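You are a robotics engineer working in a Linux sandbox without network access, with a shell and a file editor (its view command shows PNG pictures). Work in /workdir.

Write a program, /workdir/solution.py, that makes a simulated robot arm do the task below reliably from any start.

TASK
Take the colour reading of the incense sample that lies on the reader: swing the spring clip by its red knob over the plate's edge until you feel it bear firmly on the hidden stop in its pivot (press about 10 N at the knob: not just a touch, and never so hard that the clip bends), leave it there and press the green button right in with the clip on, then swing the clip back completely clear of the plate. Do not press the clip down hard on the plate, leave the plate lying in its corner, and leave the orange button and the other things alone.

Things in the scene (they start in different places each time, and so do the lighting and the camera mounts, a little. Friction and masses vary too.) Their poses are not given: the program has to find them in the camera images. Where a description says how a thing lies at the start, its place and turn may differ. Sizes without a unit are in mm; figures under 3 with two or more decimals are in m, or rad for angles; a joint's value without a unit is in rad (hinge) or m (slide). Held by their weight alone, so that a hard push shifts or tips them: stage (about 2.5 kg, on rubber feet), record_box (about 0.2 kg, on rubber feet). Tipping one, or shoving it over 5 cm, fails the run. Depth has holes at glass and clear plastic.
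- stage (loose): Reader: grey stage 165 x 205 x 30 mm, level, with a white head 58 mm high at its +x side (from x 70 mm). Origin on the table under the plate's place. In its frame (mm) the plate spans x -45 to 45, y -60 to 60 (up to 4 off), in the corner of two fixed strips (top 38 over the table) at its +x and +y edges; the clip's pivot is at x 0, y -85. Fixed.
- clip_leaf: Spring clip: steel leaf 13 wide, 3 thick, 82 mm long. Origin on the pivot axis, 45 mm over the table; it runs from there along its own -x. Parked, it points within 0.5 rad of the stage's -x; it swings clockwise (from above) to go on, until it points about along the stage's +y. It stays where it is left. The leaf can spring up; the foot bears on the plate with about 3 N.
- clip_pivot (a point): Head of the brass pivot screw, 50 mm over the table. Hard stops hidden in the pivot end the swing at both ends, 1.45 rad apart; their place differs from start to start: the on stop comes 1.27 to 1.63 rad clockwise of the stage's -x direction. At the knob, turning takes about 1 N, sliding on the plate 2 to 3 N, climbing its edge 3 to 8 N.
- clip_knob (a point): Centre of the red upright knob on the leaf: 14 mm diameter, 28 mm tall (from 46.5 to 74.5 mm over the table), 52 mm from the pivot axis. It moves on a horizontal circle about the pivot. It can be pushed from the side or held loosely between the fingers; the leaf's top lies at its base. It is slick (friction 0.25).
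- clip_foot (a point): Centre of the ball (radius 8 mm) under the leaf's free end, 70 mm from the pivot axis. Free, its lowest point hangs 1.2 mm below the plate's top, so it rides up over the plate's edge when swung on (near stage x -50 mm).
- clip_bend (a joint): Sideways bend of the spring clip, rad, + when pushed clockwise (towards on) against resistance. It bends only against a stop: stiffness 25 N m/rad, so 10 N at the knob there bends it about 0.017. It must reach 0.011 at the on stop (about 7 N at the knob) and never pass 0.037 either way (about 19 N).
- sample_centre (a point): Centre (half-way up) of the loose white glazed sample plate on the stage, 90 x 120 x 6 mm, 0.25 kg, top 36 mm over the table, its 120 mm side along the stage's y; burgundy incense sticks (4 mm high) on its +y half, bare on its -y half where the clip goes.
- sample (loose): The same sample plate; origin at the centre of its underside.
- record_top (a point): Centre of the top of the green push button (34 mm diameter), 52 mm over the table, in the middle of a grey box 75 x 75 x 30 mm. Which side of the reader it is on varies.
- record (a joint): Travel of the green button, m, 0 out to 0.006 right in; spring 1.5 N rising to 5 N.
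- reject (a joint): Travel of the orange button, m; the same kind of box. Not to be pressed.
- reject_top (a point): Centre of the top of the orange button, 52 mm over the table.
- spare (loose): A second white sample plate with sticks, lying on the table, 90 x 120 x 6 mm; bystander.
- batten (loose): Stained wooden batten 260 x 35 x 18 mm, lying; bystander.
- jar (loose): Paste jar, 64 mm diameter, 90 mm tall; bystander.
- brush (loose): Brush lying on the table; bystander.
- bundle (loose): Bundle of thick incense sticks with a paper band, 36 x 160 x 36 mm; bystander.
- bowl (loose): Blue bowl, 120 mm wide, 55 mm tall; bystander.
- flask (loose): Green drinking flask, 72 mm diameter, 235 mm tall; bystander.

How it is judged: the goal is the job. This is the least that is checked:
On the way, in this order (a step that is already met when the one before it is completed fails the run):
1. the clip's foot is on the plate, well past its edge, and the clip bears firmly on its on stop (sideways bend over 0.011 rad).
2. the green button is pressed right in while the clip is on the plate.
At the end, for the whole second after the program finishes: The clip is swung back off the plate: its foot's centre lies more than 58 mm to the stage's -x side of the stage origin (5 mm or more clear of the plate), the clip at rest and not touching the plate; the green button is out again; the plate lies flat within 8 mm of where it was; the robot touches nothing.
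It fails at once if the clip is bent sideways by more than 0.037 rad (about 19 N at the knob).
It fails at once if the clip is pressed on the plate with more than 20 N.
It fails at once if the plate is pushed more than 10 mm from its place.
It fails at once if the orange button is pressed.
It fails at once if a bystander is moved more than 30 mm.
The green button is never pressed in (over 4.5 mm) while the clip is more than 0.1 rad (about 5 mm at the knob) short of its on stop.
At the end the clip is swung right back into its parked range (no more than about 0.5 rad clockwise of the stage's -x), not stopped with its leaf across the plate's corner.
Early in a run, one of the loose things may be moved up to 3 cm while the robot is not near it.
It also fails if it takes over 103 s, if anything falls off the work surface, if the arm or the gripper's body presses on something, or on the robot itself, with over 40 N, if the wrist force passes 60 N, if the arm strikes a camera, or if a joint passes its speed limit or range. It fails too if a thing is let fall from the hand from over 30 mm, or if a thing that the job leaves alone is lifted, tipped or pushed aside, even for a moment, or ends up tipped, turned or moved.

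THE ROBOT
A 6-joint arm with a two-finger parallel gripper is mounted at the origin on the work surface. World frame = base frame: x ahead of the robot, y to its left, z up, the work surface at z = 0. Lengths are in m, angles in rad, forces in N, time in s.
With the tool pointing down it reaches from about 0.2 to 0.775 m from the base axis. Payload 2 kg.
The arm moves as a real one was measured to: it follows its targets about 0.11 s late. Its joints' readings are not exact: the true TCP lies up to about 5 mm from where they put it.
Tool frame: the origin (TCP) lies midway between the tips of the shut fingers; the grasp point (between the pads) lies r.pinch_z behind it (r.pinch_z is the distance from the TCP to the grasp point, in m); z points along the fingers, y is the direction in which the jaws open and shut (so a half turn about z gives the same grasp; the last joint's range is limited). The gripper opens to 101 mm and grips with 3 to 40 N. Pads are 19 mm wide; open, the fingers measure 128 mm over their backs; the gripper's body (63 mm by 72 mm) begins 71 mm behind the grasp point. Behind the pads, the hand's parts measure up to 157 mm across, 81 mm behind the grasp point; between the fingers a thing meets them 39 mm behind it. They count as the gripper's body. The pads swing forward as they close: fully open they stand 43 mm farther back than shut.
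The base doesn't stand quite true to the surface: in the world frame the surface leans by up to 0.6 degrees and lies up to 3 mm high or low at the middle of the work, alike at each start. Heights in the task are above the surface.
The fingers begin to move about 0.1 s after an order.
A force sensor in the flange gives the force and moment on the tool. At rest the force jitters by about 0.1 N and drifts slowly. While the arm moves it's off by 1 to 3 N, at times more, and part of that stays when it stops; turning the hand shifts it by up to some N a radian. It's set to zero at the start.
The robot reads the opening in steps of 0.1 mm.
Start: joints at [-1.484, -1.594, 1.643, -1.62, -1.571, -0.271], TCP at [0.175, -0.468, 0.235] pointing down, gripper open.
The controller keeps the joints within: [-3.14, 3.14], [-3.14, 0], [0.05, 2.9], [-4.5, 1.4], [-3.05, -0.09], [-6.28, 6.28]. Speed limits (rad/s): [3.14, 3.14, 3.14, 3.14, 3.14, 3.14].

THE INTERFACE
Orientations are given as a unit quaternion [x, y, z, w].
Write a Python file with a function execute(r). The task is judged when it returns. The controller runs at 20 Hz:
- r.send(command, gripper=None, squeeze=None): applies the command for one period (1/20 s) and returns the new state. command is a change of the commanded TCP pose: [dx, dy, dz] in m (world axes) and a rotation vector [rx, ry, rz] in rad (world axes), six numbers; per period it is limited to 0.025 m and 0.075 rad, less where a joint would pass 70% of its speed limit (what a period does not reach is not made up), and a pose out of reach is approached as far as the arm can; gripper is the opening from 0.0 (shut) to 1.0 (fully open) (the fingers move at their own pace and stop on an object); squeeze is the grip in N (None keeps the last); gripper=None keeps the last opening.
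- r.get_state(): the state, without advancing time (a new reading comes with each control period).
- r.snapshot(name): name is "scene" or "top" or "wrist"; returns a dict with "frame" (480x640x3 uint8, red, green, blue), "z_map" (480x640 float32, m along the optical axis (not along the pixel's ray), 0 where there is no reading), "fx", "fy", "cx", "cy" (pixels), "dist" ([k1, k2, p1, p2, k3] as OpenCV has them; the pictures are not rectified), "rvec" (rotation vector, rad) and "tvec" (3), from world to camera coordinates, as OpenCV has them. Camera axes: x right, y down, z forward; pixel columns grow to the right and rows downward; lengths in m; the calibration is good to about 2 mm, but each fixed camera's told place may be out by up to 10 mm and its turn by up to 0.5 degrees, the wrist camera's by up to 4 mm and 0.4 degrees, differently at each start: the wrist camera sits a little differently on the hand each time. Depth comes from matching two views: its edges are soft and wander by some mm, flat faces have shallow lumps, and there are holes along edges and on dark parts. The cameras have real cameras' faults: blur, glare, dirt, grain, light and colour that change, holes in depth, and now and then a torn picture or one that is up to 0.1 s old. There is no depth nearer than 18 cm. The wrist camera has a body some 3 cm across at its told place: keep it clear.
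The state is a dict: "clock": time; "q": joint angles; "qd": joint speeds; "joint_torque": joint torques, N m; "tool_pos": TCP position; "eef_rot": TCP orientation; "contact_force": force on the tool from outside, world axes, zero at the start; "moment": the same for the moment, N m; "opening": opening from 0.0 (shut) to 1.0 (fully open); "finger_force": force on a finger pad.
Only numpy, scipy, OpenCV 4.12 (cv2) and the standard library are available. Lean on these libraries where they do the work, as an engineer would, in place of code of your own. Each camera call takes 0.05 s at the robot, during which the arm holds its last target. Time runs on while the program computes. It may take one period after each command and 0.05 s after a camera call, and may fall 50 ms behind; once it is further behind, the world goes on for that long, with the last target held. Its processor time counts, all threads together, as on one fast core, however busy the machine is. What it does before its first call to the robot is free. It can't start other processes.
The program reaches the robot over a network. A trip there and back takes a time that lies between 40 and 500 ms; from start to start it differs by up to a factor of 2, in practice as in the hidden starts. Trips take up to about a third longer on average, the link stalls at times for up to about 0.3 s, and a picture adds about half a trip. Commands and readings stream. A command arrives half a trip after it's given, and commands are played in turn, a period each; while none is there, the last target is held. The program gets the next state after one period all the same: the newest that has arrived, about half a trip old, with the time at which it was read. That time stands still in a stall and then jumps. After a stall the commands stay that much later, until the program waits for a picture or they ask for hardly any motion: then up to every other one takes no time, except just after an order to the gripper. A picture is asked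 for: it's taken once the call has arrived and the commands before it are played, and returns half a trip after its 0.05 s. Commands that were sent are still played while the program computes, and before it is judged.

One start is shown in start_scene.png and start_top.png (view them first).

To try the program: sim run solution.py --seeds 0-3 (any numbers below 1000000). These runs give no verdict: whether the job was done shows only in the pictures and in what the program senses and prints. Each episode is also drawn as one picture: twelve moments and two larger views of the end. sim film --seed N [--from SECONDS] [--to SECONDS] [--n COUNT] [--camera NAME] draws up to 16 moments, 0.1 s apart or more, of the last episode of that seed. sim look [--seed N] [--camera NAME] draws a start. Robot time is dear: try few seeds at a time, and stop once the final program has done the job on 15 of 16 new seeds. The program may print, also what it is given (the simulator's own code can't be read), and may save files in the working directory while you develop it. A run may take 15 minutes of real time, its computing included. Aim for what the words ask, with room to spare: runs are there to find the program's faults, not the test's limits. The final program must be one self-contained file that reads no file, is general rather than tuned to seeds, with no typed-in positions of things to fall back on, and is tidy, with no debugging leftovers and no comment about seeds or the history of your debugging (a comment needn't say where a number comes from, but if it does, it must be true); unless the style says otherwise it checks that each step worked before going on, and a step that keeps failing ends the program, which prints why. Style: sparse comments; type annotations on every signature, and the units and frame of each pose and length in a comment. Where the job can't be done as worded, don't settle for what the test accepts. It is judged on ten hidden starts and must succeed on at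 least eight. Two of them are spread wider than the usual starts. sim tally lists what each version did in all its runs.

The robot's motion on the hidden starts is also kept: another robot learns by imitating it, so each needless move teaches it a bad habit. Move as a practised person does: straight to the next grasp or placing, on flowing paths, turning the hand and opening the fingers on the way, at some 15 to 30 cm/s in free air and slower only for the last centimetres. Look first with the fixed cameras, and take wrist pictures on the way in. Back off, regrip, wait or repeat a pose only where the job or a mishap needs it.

View /workdir/start_scene.png

View /workdir/start_top.png

```bash
cd /workdir; ls -la; sim --help; sim run --help; sim look --help; sim film --help; nproc; python3 -c "import matplotlib; print(matplotlib.__version__)"
```

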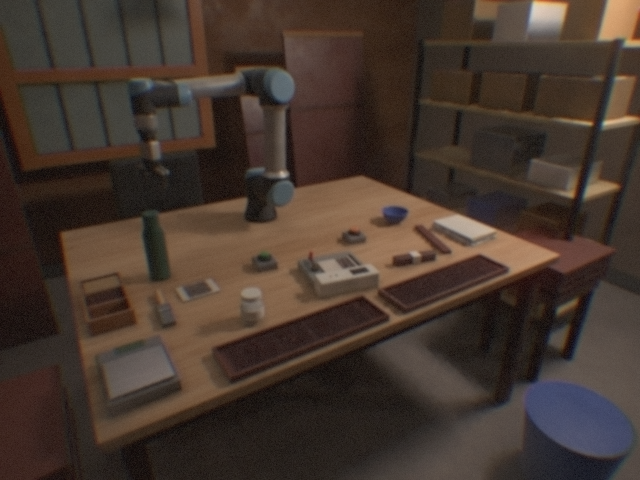

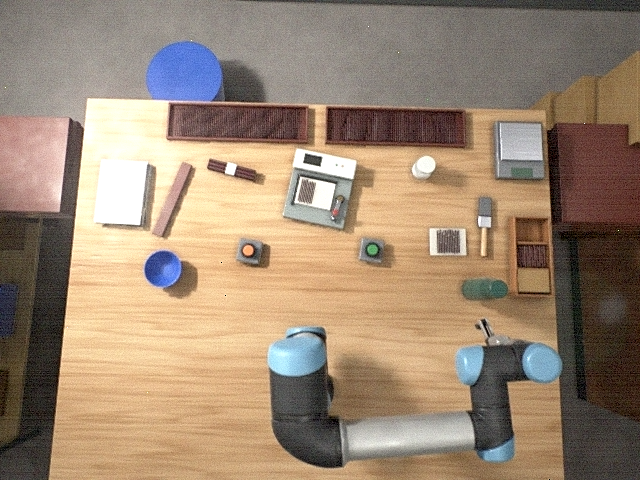

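```text
total 1080
drwxr-xr-x  3 agent agent   4096 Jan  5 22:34 .
drwxr-xr-x 23 root  root    4096 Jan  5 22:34 ..
drwxr-xr-x  2 agent agent   4096 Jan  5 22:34 pics
-rw-r--r--  1 agent agent 450824 Jan  1  1970 start_scene.png
-rw-r--r--  1 agent agent 636752 Jan  1  1970 start_top.png
usage: sim [-h] {run,look,film,tally} ...

positional arguments:
  {run,look,film,tally}

options:
  -h, --help            show this help message and exit
usage: sim run [-h] [--seeds SEEDS] [--film] program

positional arguments:
  program

options:
  -h, --help     show this help message and exit
  --seeds SEEDS
  --film
usage: sim look [-h] [--seed SEED] [--camera CAMERA]

options:
  -h, --help       show this help message and exit
  --seed SEED
  --camera CAMERA
usage: sim film [-h] [--seed SEED] [--from START] [--to STOP] [--n N]
                [--camera CAMERA]

options:
  -h, --help       show this help message and exit
  --seed SEED
  --from START
  --to STOP
  --n N
  --camera CAMERA
4
Traceback (most recent call last):
  File "<string>", line 1, in <module>
    import matplotlib; print(matplotlib.__version__)
    ^^^^^^^^^^^^^^^^^
ModuleNotFoundError: No module named 'matplotlib'
```

```bash
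cd /workdir; for s in 1 2 3 4 5 6; do sim look --seed $s --camera top; done; sim look --seed 1 --camera wrist; ls pics; sim tally
```

```text
picture: /workdir/pics/look_1.png
picture: /workdir/pics/look_2.png
picture: /workdir/pics/look_3.png
picture: /workdir/pics/look_4.png
picture: /workdir/pics/look_5.png
picture: /workdir/pics/look_6.png
picture: /workdir/pics/look_7.png
look_1.png
look_2.png
look_3.png
look_4.png
look_5.png
look_6.png
look_7.png
no runs yet
```

```bash
cd /workdir; python3 -c "
import cv2,numpy as np
I=[cv2.imread(f'pics/look_{i}.png') for i in range(1,8)]
print([i.shape for i in I])
cv2.imwrite('m.png',np.vstack([np.hstack(I[:3]),np.hstack(I[3:6])]))"
```

View /workdir/m.png

View /workdir/pics/look_7.png

```text
[(480, 640, 3), (480, 640, 3), (480, 640, 3), (480, 640, 3), (480, 640, 3), (480, 640, 3), (480, 640, 3)]
```

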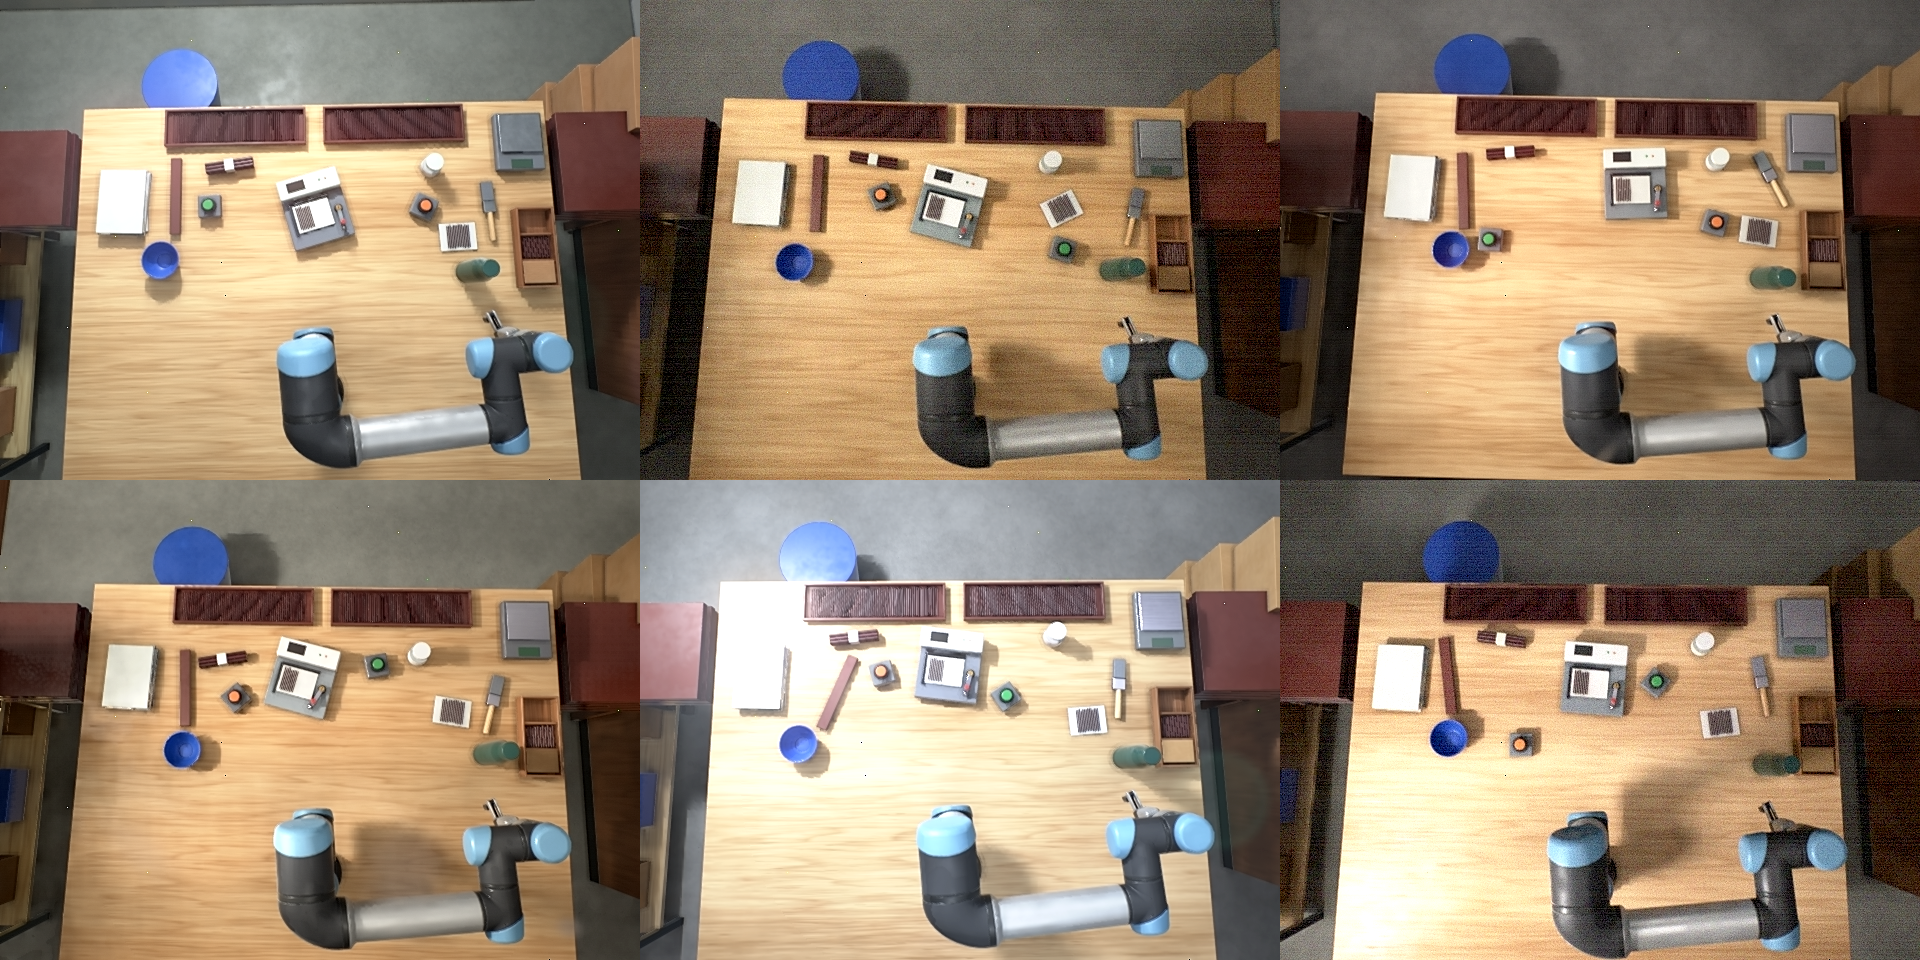

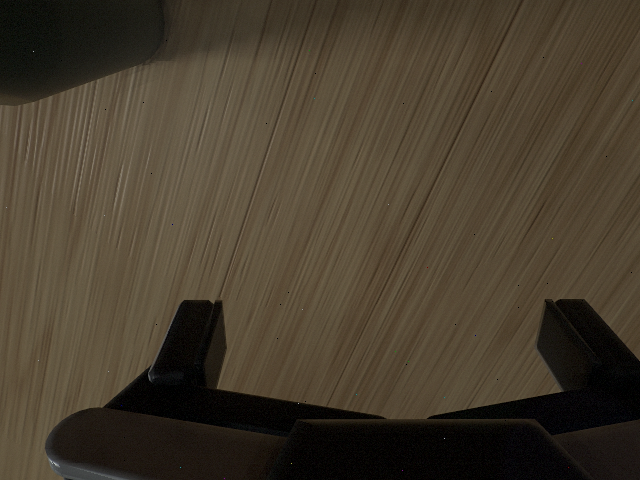

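```bash
cd /workdir; mkdir -p d; cat > probe.py <<'E'
import pickle, numpy as np, time
from scipy.spatial.transform import Rotation as R
def execute(r):
    s=r.get_state(); print(s, r.pinch_z)
    D={'s':s}
    for k,n in [('top','top'),('top2','top'),('scene','scene'),('wrist','wrist')]:
        D[k]=r.snapshot(n); print(k,r.get_state()['clock'])
    w=D['wrist']; Rc=R.from_rotvec(w['rvec']); c=-Rc.inv().apply(w['tvec']); T=R.from_quat(s['eef_rot'])
    print('cam in tool',T.inv().apply(c-s['tool_pos']),(T.inv()*Rc.inv()).as_matrix().round(3),T.as_matrix().round(3))
    for k in ['top','scene','wrist']:
        w=D[k];print(k,w['fx'],w['fy'],w['cx'],w['cy'],w['dist'],-R.from_rotvec(w['rvec']).inv().apply(w['tvec']))
    pickle.dump(D,open('d/p_%d.pkl'%(abs(w['tvec'][0])*1e7%1e6),'wb'))
E
sim run probe.py --seeds 0-7; ls -lt d
```

```text
seed 0: ran (2.0 s)
  peaks (forces smoothed over 0.04 s; joint_speed as a share of its limit): {'wrist_N': 0.02, 'joint_speed': 0.0}
  printed:
    {'clock': 0.0, 'q': array([-1.484316, -1.593912,  1.643424, -1.6203  , -1.5708  , -0.271332]), 'qd': array([ 9.77147980e-04, -8.96090196e-04, -3.74221425e-03, -1.17414640e-03,
           -3.52828911e-03, -6.29948419e-05]), 'joint_torque': array([-2.96827354e-02, -2.10542058e+01, -2.25291670e+01, -2.47199629e+00,
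           -1.22937395e-02,  2.08743712e-02]), 'tool_pos': array([ 0.17510312, -0.4683196 ,  0.23498785]), 'eef_rot': array([ 8.21652589e-01, -5.69988616e-01, -4.07268101e-06, -2.02984152e-06]), 'contact_force': array([0., 0., 0.]), 'moment': array([-5.11991559e-05, -7.20388480e-04,  4.35770483e-04]), 'finger_force': 0.0, 'opening': 1.0} 0.015
    top 0.1417
    top2 0.2667
    scene 0.4917
    wrist 0.6583
    cam in tool [ 0.09268056 -0.02341194 -0.17381379] [[ 0.    -0.911 -0.412]
     [ 1.    -0.     0.   ]
     [-0.    -0.412  0.911]] [[ 0.35  -0.937 -0.   ]
     [-0.937 -0.35   0.   ]
     [-0.     0.    -1.   ]]
    top 486.76 486.76 316.42 217.2 [0. 0. 0. 0. 0.] [ 0.31257421 -0.00957154  1.58937815]
    scene 429.8 429.6 320.5 239.9 [-0.028   0.0185  0.      0.      0.    ] [ 1.68823529 -0.74302675  0.73561631]
    wrist 489.59 489.59 316.41 217.19 [0. 0. 0. 0. 0.] [ 0.22949217 -0.54693218  0.40880077]
seed 1: ran (2.08 s)
  peaks (forces smoothed over 0.04 s; joint_speed as a share of its limit): {'wrist_N': 0.02, 'joint_speed': 0.0}
  printed:
    {'clock': 0.0, 'q': array([-1.484292, -1.593888,  1.6434  , -1.620312, -1.5708  , -0.271296]), 'qd': array([-1.25166853e-03,  6.75070001e-04, -3.26684612e-03,  3.31184704e-05,
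            2.67381153e-03,  2.74925975e-03]), 'joint_torque': array([-1.84054626e-02, -2.11223994e+01, -2.25034284e+01, -2.46427328e+00,
            4.51727329e-02,  4.85006053e-02]), 'tool_pos': array([ 0.17511559, -0.46832954,  0.23498929]), 'eef_rot': array([ 8.21649170e-01, -5.69993546e-01, -2.39642852e-07,  2.58626935e-06]), 'contact_force': array([0., 0., 0.]), 'moment': array([0.00834971, 0.00556615, 0.00314626]), 'finger_force': 0.0, 'opening': 1.0} 0.015
    top 0.15
    top2 0.3417
    scene 0.5333
    wrist 0.7417
    cam in tool [ 0.09266847 -0.02340433 -0.17381056] [[ 0.    -0.911 -0.412]
     [ 1.    -0.     0.   ]
     [-0.    -0.412  0.911]] [[ 0.35  -0.937 -0.   ]
     [-0.937 -0.35  -0.   ]
     [ 0.     0.    -1.   ]]
    top 486.76 486.76 316.42 217.2 [0. 0. 0. 0. 0.] [0.29011174 0.00244781 1.60729235]
    scene 429.8 429.6 320.5 239.9 [-0.028   0.0185  0.      0.      0.    ] [ 1.69278123 -0.76312313  0.69334212]
    wrist 489.59 489.59 316.41 217.19 [0. 0. 0. 0. 0.] [ 0.22949215 -0.54693204  0.40879998]
seed 2: ran (2.24 s)
  peaks (forces smoothed over 0.04 s; joint_speed as a share of its limit): {'wrist_N': 0.02, 'joint_speed': 0.0}
  printed:
    {'clock': 0.0, 'q': array([-1.48428 , -1.593888,  1.643412, -1.6203  , -1.570812, -0.271284]), 'qd': array([-0.00165359, -0.00133724,  0.00153502,  0.00133014,  0.00111209,
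           -0.00243292]), 'joint_torque': array([-2.94959156e-02, -2.11682399e+01, -2.25311993e+01, -2.47303300e+00,
           -7.57497121e-03, -3.73875997e-02]), 'tool_pos': array([ 0.17511651, -0.46831958,  0.23498219]), 'eef_rot': array([ 8.21649169e-01, -5.69993546e-01, -1.25218634e-05, -2.81245872e-06]), 'contact_force': array([0., 0., 0.]), 'moment': array([-0.00012818,  0.00121303,  0.00091474]), 'finger_force': 0.0, 'opening': 1.0} 0.015
    top 0.1667
    top2 0.3917
    scene 0.6417
    wrist 0.8833
    cam in tool [ 0.09267359 -0.02339046 -0.17382338] [[ 0.    -0.911 -0.412]
     [ 1.    -0.     0.   ]
     [-0.    -0.412  0.911]] [[ 0.35  -0.937 -0.   ]
     [-0.937 -0.35   0.   ]
     [-0.     0.    -1.   ]]
    top 486.76 486.76 316.42 217.2 [0. 0. 0. 0. 0.] [0.30504258 0.01745559 1.61713155]
    scene 429.8 429.6 320.5 239.9 [-0.028   0.0185  0.      0.      0.    ] [ 1.70627131 -0.7335828   0.71746231]
    wrist 489.59 489.59 316.41 217.19 [0. 0. 0. 0. 0.] [ 0.22948431 -0.5469357   0.40880314]
seed 3: ran (2.11 s)
  peaks (forces smoothed over 0.04 s; joint_speed as a share of its limit): {'wrist_N': 0.02, 'joint_speed': 0.0}
  printed:
    {'clock': 0.0, 'q': array([-1.484292, -1.5939  ,  1.6434  , -1.6203  , -1.570776, -0.271296]), 'qd': array([-0.00218438,  0.00171728, -0.00016184,  0.00197173, -0.00147757,
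           -0.00167604]), 'joint_torque': array([-7.30215996e-02, -2.12452565e+01, -2.25429152e+01, -2.41468954e+00,
            1.69651968e-02, -7.38498131e-03]), 'tool_pos': array([ 0.17512314, -0.468324  ,  0.23499387]), 'eef_rot': array([ 8.21649169e-01, -5.69993546e-01,  8.99233454e-06, -5.07992876e-06]), 'contact_force': array([0., 0., 0.]), 'moment': array([-0.00657326,  0.00102955,  0.00501097]), 'finger_force': 0.0, 'opening': 1.0} 0.015
    top 0.15
    top2 0.3583
    scene 0.55
    wrist 0.75
    cam in tool [ 0.09267213 -0.0233963  -0.17380461] [[ 0.    -0.911 -0.412]
     [ 1.    -0.     0.   ]
     [-0.    -0.412  0.911]] [[ 0.35  -0.937  0.   ]
     [-0.937 -0.35  -0.   ]
     [ 0.    -0.    -1.   ]]
    top 486.76 486.76 316.42 217.2 [0. 0. 0. 0. 0.] [3.17606839e-01 9.06216461e-04 1.61714623e+00]
    scene 429.8 429.6 320.5 239.9 [-0.028   0.0185  0.      0.      0.    ] [ 1.70679588 -0.74812559  0.71897575]
    wrist 489.59 489.59 316.41 217.19 [0. 0. 0. 0. 0.] [ 0.22948931 -0.5469331   0.40879975]
seed 4: ran (2.04 s)
  peaks (forces smoothed over 0.04 s; joint_speed as a share of its limit): {'wrist_N': 0.02, 'joint_speed': 0.0}
  printed:
    {'clock': 0.0, 'q': array([-1.484292, -1.593888,  1.643412, -1.620288, -1.570788, -0.271296]), 'qd': array([-0.00098682,  0.00087013, -0.00143132, -0.00127141, -0.00232845,
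            0.00070368]), 'joint_torque': array([ -0.03856524, -21.20858945, -22.5431481 ,  -2.45241016,
            -0.05408287,  -0.0283851 ]), 'tool_pos': array([ 0.17511852, -0.46831701,  0.23498099]), 'eef_rot': array([ 8.21649169e-01, -5.69993546e-01, -7.12295132e-06, -1.50947958e-05]), 'contact_force': array([0., 0., 0.]), 'moment': array([ 0.00116605, -0.00218089,  0.01020551]), 'finger_force': 0.0, 'opening': 1.0} 0.015
    top 0.125
    top2 0.325
    scene 0.5083
    wrist 0.7
    cam in tool [ 0.09267361 -0.02340409 -0.17382084] [[ 0.    -0.911 -0.412]
     [ 1.    -0.     0.   ]
     [-0.    -0.412  0.911]] [[ 0.35  -0.937  0.   ]
     [-0.937 -0.35   0.   ]
     [-0.    -0.    -1.   ]]
    top 486.76 486.76 316.42 217.2 [0. 0. 0. 0. 0.] [ 0.29198725 -0.01124155  1.60888566]
    scene 429.8 429.6 320.5 239.9 [-0.028   0.0185  0.      0.      0.    ] [ 1.70393817 -0.72426608  0.7221232 ]
    wrist 489.59 489.59 316.41 217.19 [0. 0. 0. 0. 0.] [ 0.22949512 -0.54693081  0.40879954]
seed 5: ran (2.33 s)
  peaks (forces smoothed over 0.04 s; joint_speed as a share of its limit): {'wrist_N': 0.02, 'joint_speed': 0.0}
  printed:
    {'clock': 0.0, 'q': array([-1.484292, -1.593912,  1.6434  , -1.620324, -1.570788, -0.27132 ]), 'qd': array([ 0.00024123,  0.00350845, -0.00208589, -0.00270943,  0.0001525 ,
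           -0.00011367]), 'joint_torque': array([ -0.03342128, -21.30390207, -22.59523613,  -2.42844103,
            -0.0680405 ,   0.02428384]), 'tool_pos': array([ 0.17511977, -0.46833146,  0.23500205]), 'eef_rot': array([ 8.21656009e-01, -5.69983686e-01,  1.58754918e-05,  1.26013269e-05]), 'contact_force': array([0., 0., 0.]), 'moment': array([-0.00982169, -0.0034544 , -0.00083793]), 'finger_force': 0.0, 'opening': 1.0} 0.015
    top 0.1167
    top2 0.5083
    scene 0.75
    wrist 0.9667
    cam in tool [ 0.09267307 -0.02339016 -0.17379759] [[ 0.    -0.911 -0.412]
     [ 1.    -0.     0.   ]
     [-0.    -0.412  0.911]] [[ 0.35  -0.937  0.   ]
     [-0.937 -0.35  -0.   ]
     [ 0.     0.    -1.   ]]
    top 486.76 486.76 316.42 217.2 [0. 0. 0. 0. 0.] [0.30214692 0.01301889 1.59782458]
    scene 429.8 429.6 320.5 239.9 [-0.028   0.0185  0.      0.      0.    ] [ 1.69648399 -0.75264732  0.71979612]
    wrist 489.59 489.59 316.41 217.19 [0. 0. 0. 0. 0.] [ 0.22948394 -0.54693587  0.40880332]
seed 6: ran (2.28 s)
  peaks (forces smoothed over 0.04 s; joint_speed as a share of its limit): {'wrist_N': 0.02, 'joint_speed': 0.0}
  printed:
    {'clock': 0.0, 'q': array([-1.484316, -1.593912,  1.6434  , -1.6203  , -1.570812, -0.271284]), 'qd': array([-0.00237694,  0.00288573, -0.00027712, -0.00152589, -0.00187341,
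            0.00094413]), 'joint_torque': array([ -0.05473625, -21.21407828, -22.53464012,  -2.40367579,
             0.04219485,   0.02332685]), 'tool_pos': array([ 0.17509986, -0.46832838,  0.23499965]), 'eef_rot': array([ 8.21638909e-01, -5.70008335e-01, -1.02259870e-06,  1.10353510e-05]), 'contact_force': array([0., 0., 0.]), 'moment': array([ 0.00121481, -0.00657283,  0.00453221]), 'finger_force': 0.0, 'opening': 1.0} 0.015
    top 0.175
    top2 0.425
    scene 0.675
    wrist 0.9167
    cam in tool [ 0.09267556 -0.02341905 -0.17379908] [[ 0.    -0.911 -0.412]
     [ 1.    -0.     0.   ]
     [-0.    -0.412  0.911]] [[ 0.35  -0.937 -0.   ]
     [-0.937 -0.35  -0.   ]
     [ 0.     0.    -1.   ]]
    top 486.76 486.76 316.42 217.2 [0. 0. 0. 0. 0.] [ 0.32754206 -0.01199887  1.60301979]
    scene 429.8 429.6 320.5 239.9 [-0.028   0.0185  0.      0.      0.    ] [ 1.69084346 -0.74542828  0.7275818 ]
    wrist 489.59 489.59 316.41 217.19 [0. 0. 0. 0. 0.] [ 0.22949176 -0.54693206  0.40879928]
seed 7: ran (2.15 s)
  peaks (forces smoothed over 0.04 s; joint_speed as a share of its limit): {'wrist_N': 0.02, 'joint_speed': 0.0}
  printed:
    {'clock': 0.0, 'q': array([-1.484304, -1.593888,  1.6434  , -1.620324, -1.570788, -0.27132 ]), 'qd': array([-0.00191981,  0.00022866, -0.00034427,  0.00045752,  0.00183167,
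           -0.00192604]), 'joint_torque': array([ -0.03991558, -21.15544579, -22.57679108,  -2.35408076,
            -0.04742257,  -0.07224878]), 'tool_pos': array([ 0.1751143 , -0.46833529,  0.23499049]), 'eef_rot': array([ 8.21652589e-01, -5.69988616e-01,  8.20938425e-06,  3.36930676e-06]), 'contact_force': array([0., 0., 0.]), 'moment': array([ 0.00774559, -0.00269979, -0.00715153]), 'finger_force': 0.0, 'opening': 1.0} 0.015
    top 0.1583
    top2 0.35
    scene 0.575
    wrist 0.8
    cam in tool [ 0.0926656  -0.02341163 -0.17380364] [[ 0.    -0.911 -0.412]
     [ 1.    -0.     0.   ]
     [-0.    -0.412  0.911]] [[ 0.35  -0.937  0.   ]
     [-0.937 -0.35  -0.   ]
     [ 0.    -0.    -1.   ]]
    top 486.76 486.76 316.42 217.2 [0. 0. 0. 0. 0.] [ 0.28591021 -0.00904046  1.59230145]
    scene 429.8 429.6 320.5 239.9 [-0.028   0.0185  0.      0.      0.    ] [ 1.68143557 -0.75675873  0.69401215]
    wrist 489.59 489.59 316.41 217.19 [0. 0. 0. 0. 0.] [ 0.22949538 -0.54692998  0.40879582]
8 run
total 67232
-rw-r--r-- 1 agent agent 8603776 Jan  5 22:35 p_232153.pkl
-rw-r--r-- 1 agent agent 8603776 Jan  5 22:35 p_232112.pkl
-rw-r--r-- 1 agent agent 8603776 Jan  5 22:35 p_232025.pkl
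-rw-r--r-- 1 agent agent 8603776 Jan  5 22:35 p_232147.pkl
-rw-r--r-- 1 agent agent 8603776 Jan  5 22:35 p_232117.pkl
-rw-r--r-- 1 agent agent 8603776 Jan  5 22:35 p_232030.pkl
-rw-r--r-- 1 agent agent 8603776 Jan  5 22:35 p_232116.pkl
-rw-r--r-- 1 agent agent 8603776 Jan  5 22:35 p_232086.pkl
```

```bash
cd /workdir; i=0; for f in $(ls -tr d/p_*); do mv $f d/s$i.pkl; i=$((i+1)); done
cat > v.py <<'E'
import pickle,numpy as np,cv2
from scipy.spatial.transform import Rotation as R
def cloud(s):
    v,u=np.mgrid[:480,:640];z=s['z_map']
    P=np.dstack([(u-s['cx'])/s['fx']*z,(v-s['cy'])/s['fy']*z,z])
    P=(P-s['tvec'])@R.from_rotvec(s['rvec']).as_matrix();P[z==0]=np.nan;return P
def hm(P,lo=-.01,hi=.09):
    z=P[...,2];c=cv2.applyColorMap((np.clip(np.nan_to_num((z-lo)/(hi-lo)),0,1)*255).astype('u1'),cv2.COLORMAP_TURBO);c[np.isnan(z)]=0;return c
if __name__=='__main__':
    rows=[]
    for i in [0,2,5,7]:
        s=pickle.load(open(f'd/s{i}.pkl','rb'))['top']
        c=np.s_[130:290,180:500]
        rows.append(cv2.resize(np.hstack([s['frame'][c][...,::-1],hm(cloud(s))[c]]),None,fx=2.8,fy=2.8,interpolation=cv2.INTER_CUBIC))
    cv2.imwrite('m.png',np.vstack(rows))
E
python3 v.py
```

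View /workdir/m.png

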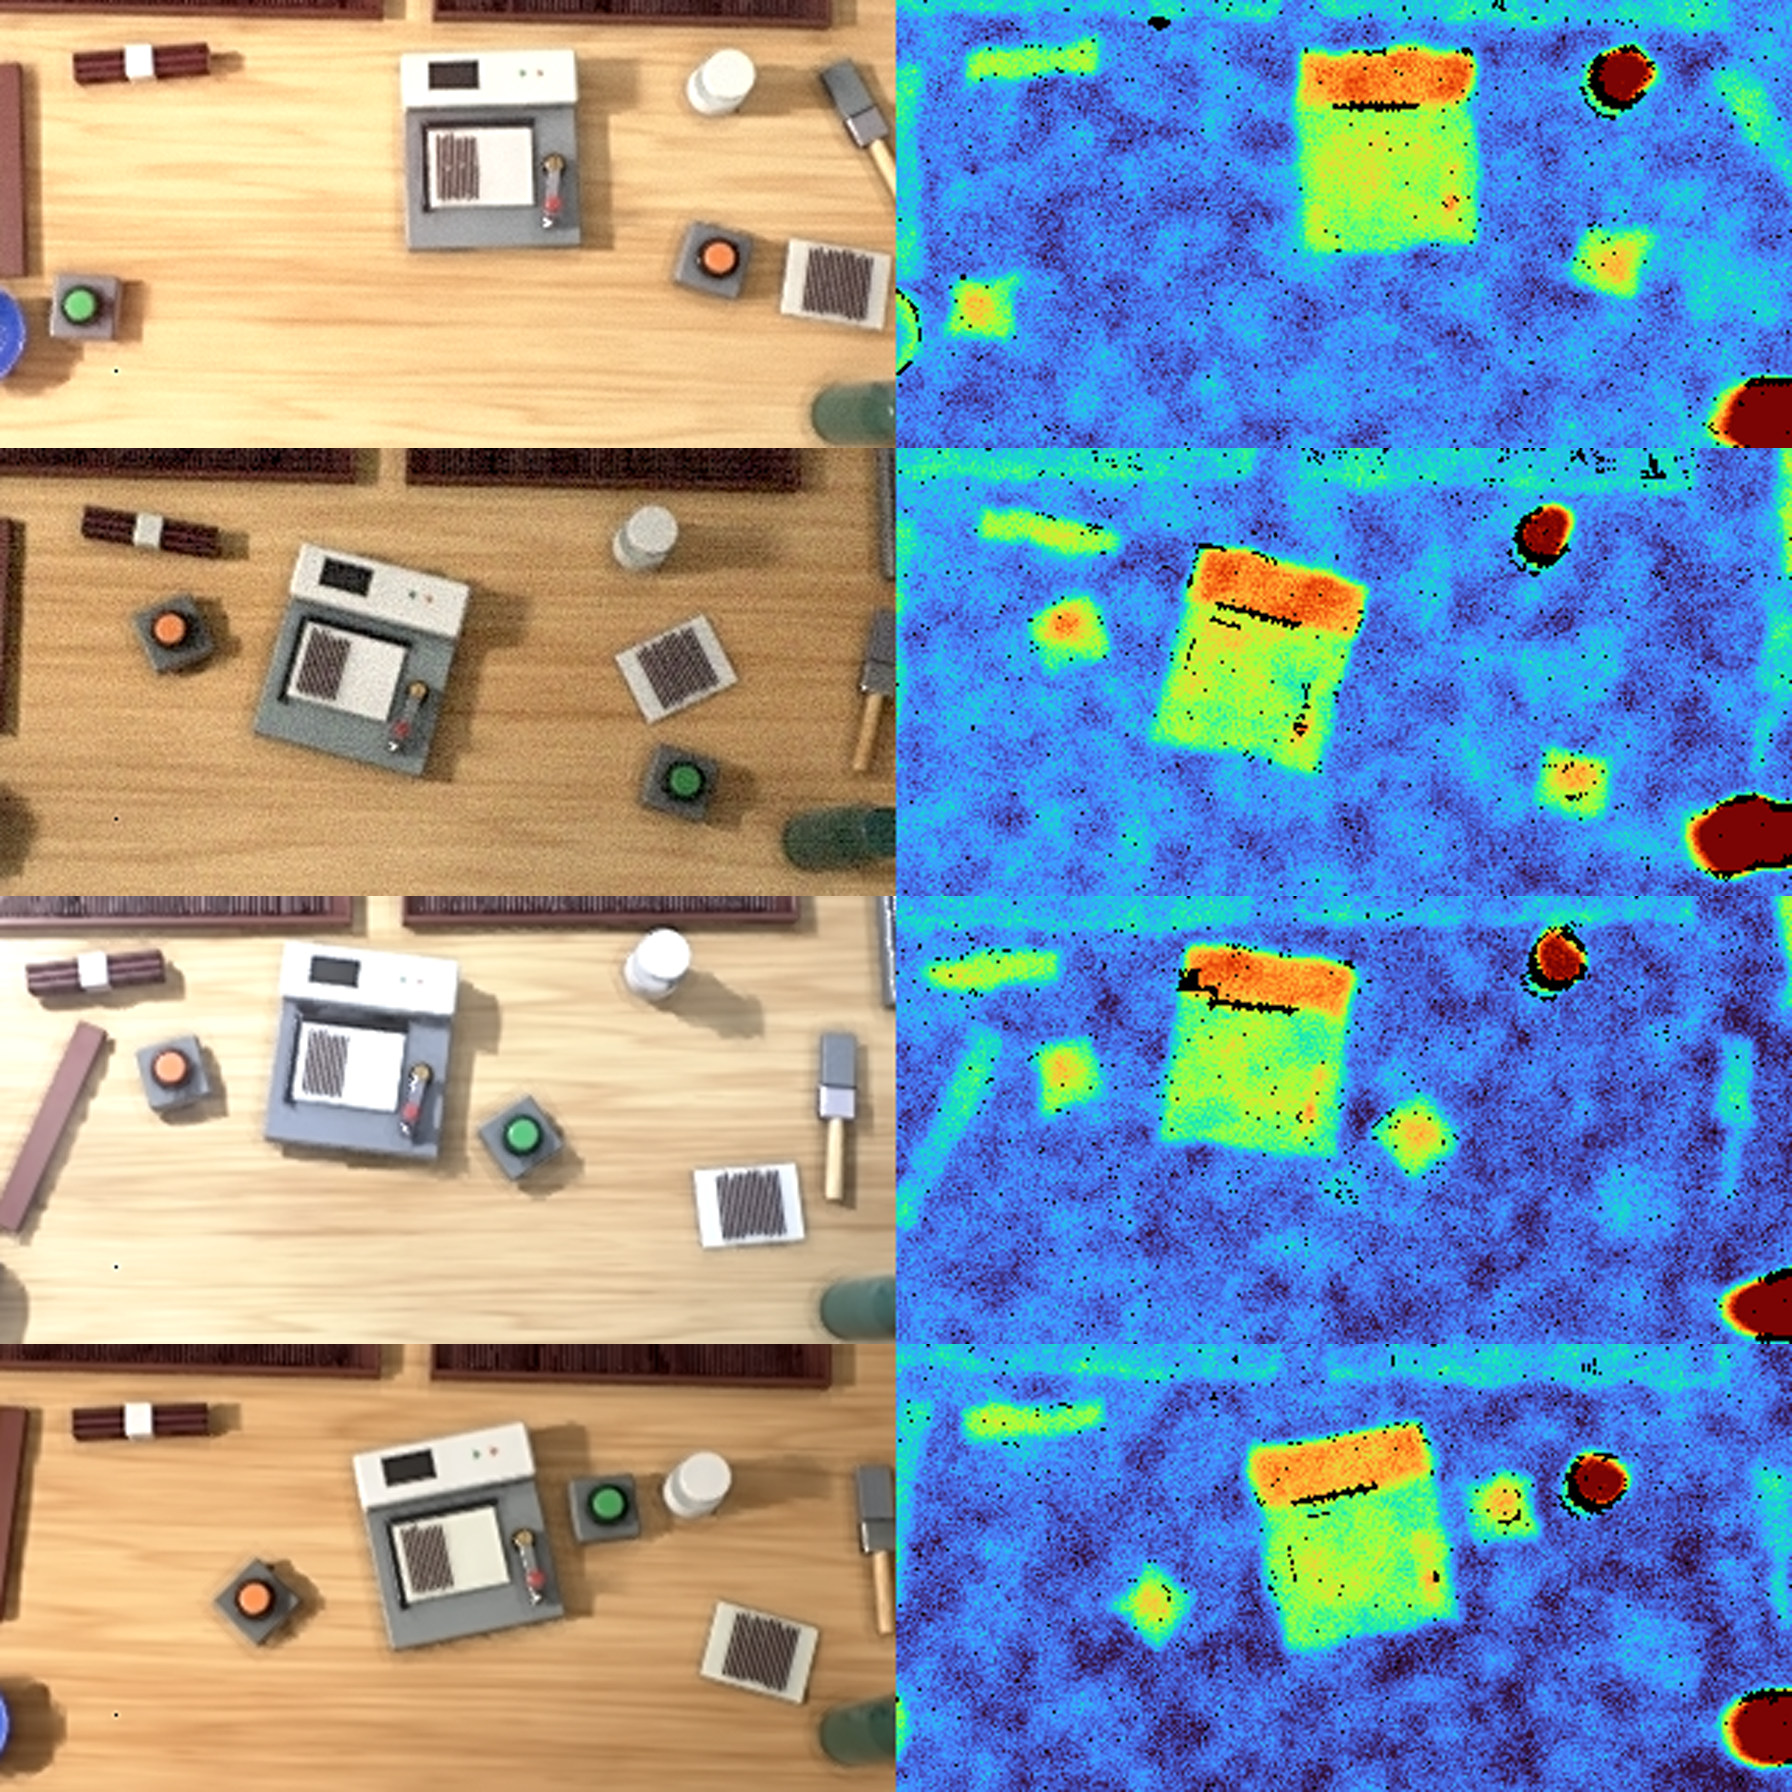

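```bash
cd /workdir; cat > base.py <<'E'
from __future__ import annotations
import cv2, numpy as np
from scipy.spatial.transform import Rotation
def unit(a): return np.array([np.cos(a),np.sin(a)])
def rot2(a): return np.array([[np.cos(a),-np.sin(a)],[np.sin(a),np.cos(a)]])
class View:
    def __init__(s,shot):
        s.rgb=shot['frame']; s.R=Rotation.from_rotvec(shot['rvec']).as_matrix(); s.t=np.asarray(shot['tvec'],float); s.eye=-s.t@s.R
        s.K=np.array([[shot['fx'],0,shot['cx']],[0,shot['fy'],shot['cy']],[0,0,1]]); s.depth=shot['z_map']
    def rays(s,u,v): return np.stack([u,v,np.ones_like(u)],-1)@(np.linalg.inv(s.K).T@s.R)
    def points(s,mask):
        v,u=np.nonzero(mask&(s.depth>0)); return s.eye+s.rays(u,v)*s.depth[v,u,None]
def table_plane(P):
    P=P[np.abs(P[:,2])<0.04][::10]; A=np.c_[P[:,:2],np.ones(len(P))]; c=np.array([0,0,np.median(P[:,2])])
    for tol in (.02,.012,.008,.008):
        k=np.abs(A@c-P[:,2])<tol; c=np.linalg.lstsq(A[k],P[k,2],rcond=None)[0]
    return c
def find_stage(view):
    P=view.points(view.depth>0); lo=np.array([.1,-.6]); hi=np.array([1.,.6]); cell=.0075
    P=P[((P[:,:2]>lo)&(P[:,:2]<hi)).all(1)]
    c=table_plane(P); h=np.clip(P[:,2]-P[:,:2]@c[:2]-c[2],0,.08)
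    n=np.round((hi-lo)/cell).astype(int); idx=np.ravel_multi_index(((P[:,:2]-lo)/cell).astype(int).T,n,mode='clip')
    sm=lambda w:cv2.GaussianBlur(np.bincount(idx,w,n.prod()).reshape(n).astype('f4'),(0,0),.7)
    H=sm(h)/(sm(None)+1e-6)
    half=25; g=np.moveaxis(np.mgrid[-half:half+1,-half:half+1],0,-1)*cell
    def fit(yaw):
        x,y=np.moveaxis(g@rot2(yaw),-1,0)
        ins=np.minimum(np.minimum(x+.095,.125-x),np.minimum(y+.115,.09-y))
        T=np.clip(.5+ins/.015,0,1)*(.03+.028*np.clip(.5+(x-.07)/.015,0,1)); M=(ins>-.02).astype('f4')
        e,_,loc,_=cv2.minMaxLoc(cv2.matchTemplate(H,T.astype('f4'),cv2.TM_SQDIFF,mask=M))
        return np.sqrt(max(e,0)/M.sum()),yaw,tuple(lo+(np.array(loc[::-1])+half+.5)*cell)
    b=min(map(fit,np.arange(-np.pi,np.pi,.15))); b=min(map(fit,b[1]+np.arange(-.1,.11,.02)))
    return b,c
E
python3 - <<'E'
import pickle,time
from base import *
cv2.setNumThreads(1)
ims=[]
for i in range(8):
    v=View(pickle.load(open(f'd/s{i}.pkl','rb'))['top']);t=time.process_time();b,c=find_stage(v);print(np.round([b[0],b[1],*b[2]],4),c.round(4),time.process_time()-t)
E
cat > probe.py <<E
$(cat base.py)
import pickle,time
def execute(r):
    D={}
    s=r.get_state(); D['top']=r.snapshot('top'); D['w0']=r.snapshot('wrist'); D['s0']=s
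    (e,yaw,o),c=find_stage(View(D['top'])); D['stage']=(yaw,o)
    M=Rotation.from_quat(s['eef_rot']).as_matrix(); cur=np.r_[s['tool_pos'],np.arctan2(M[1,0],M[0,0])]
    piv=o+rot2(yaw)@[0,-.085]; k=piv-.052*unit(yaw-.2)
    def go(p,T,g):
        nonlocal cur
        a=cur.copy()
        for t in np.linspace(0,1,int(T*20))[1:]:
            q=a+(p-a)*(10*t**3-15*t**4+6*t**5); d=q-cur; cur=q; r.send([*d[:3],0,0,d[3]],g,40)
    go(np.r_[k,.14,yaw-.2],3,.3)
    D['w1']=r.snapshot('wrist');D['s1']=r.get_state();D['w1b']=r.snapshot('wrist')
    go(np.r_[k,.10,yaw-.2],.8,.3)
    D['w2']=r.snapshot('wrist');D['s2']=r.get_state()
    go(np.r_[piv-.052*unit(yaw-1.5),.11,yaw-1.5],1.8,0)
    D['w3']=r.snapshot('wrist');D['s3']=r.get_state()
    print(cur,D['s3']['tool_pos'],D['s2']['opening'])
    pickle.dump(D,open('d/q_%.4f.pkl'%View(D['top']).eye[0],'wb'))
E
sim run probe.py --seeds 0-5; ls d
```

```text
[ 0.0072  0.0484  0.6362 -0.1013] [ 0.0075 -0.002   0.0038] 0.496819452
[0.0081 0.3084 0.5612 0.0262] [ 0.0062  0.012  -0.0071] 0.4381957030000001
[ 0.0077 -0.2516  0.5912  0.0337] [0.0109 0.0054 0.0027] 0.43248322699999986
[ 0.0081 -0.2916  0.5462  0.0038] [ 0.0071  0.0064 -0.0009] 0.41222782999999996
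[ 0.0082 -0.2916  0.6062  0.0787] [ 0.0078  0.0048 -0.0096] 0.4228286080000001
[ 0.007  -0.1616  0.6362  0.0337] [0.0088 0.0042 0.0005] 0.41706324900000036
[ 0.0084 -0.1016  0.6062  0.0112] [ 0.0096 -0.0028  0.0053] 0.40542225600000004
[ 0.0082  0.1984  0.6062 -0.0563] [ 0.0149  0.0027 -0.0045] 0.43497484799999997
seed 0: ran (7.95 s, 0.08 s of it while the program computed)
  peaks (forces smoothed over 0.04 s; joint_speed as a share of its limit): {'wrist_N': 0.43, 'joint_speed': 0.47}
  printed:
    [ 0.53320272 -0.0269243   0.11       -1.79159265] [ 0.53317685 -0.02694292  0.10998332] 0.3
seed 1: ran (8.04 s, 0.07 s of it while the program computed)
  peaks (forces smoothed over 0.04 s; joint_speed as a share of its limit): {'wrist_N': 0.48, 'joint_speed': 0.47}
  printed:
    [ 0.56780163 -0.00643364  0.11       -1.19159265] [ 0.56778667 -0.00645653  0.11000214] 0.3
seed 2: ran (8.32 s, 0.07 s of it while the program computed)
  peaks (forces smoothed over 0.04 s; joint_speed as a share of its limit): {'wrist_N': 0.58, 'joint_speed': 0.46}
  printed:
    [ 0.5794398   0.00257848  0.11       -1.75159265] [0.57939874 0.00256537 0.10998389] 0.3
seed 3: ran (8.14 s, 0.09 s of it while the program computed)
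  peaks (forces smoothed over 0.04 s; joint_speed as a share of its limit): {'wrist_N': 0.65, 'joint_speed': 0.47}
  printed:
    [ 0.6341791  -0.13451944  0.11       -1.45159265] [ 0.63414787 -0.13455208  0.10998686] 0.3
seed 4: ran (8.12 s, 0.07 s of it while the program computed)
  peaks (forces smoothed over 0.04 s; joint_speed as a share of its limit): {'wrist_N': 0.77, 'joint_speed': 0.46}
  printed:
    [ 0.59320272  0.0480757   0.11       -1.79159265] [0.59315982 0.04805473 0.10998952] 0.3
seed 5: ran (8.36 s, 0.07 s of it while the program computed)
  peaks (forces smoothed over 0.04 s; joint_speed as a share of its limit): {'wrist_N': 2.35, 'joint_speed': 0.46}
  printed:
    [ 6.27289248e-01  1.64315904e-03  1.10000000e-01 -1.66159265e+00] [0.62725362 0.00162973 0.1099776 ] 0.3
seed 0 drawn, picture: /workdir/pics/film_14_0.png
seed 1 drawn, picture: /workdir/pics/film_14_1.png
seed 2 drawn, picture: /workdir/pics/film_14_2.png
seed 3 drawn, picture: /workdir/pics/film_14_3.png
seed 4 drawn, picture: /workdir/pics/film_14_4.png
seed 5 drawn, picture: /workdir/pics/film_14_5.png
6 run
q_0.2901.pkl
q_0.2920.pkl
q_0.3021.pkl
q_0.3050.pkl
q_0.3126.pkl
q_0.3176.pkl
s0.pkl
s1.pkl
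s2.pkl
s3.pkl
s4.pkl
s5.pkl
s6.pkl
s7.pkl
```

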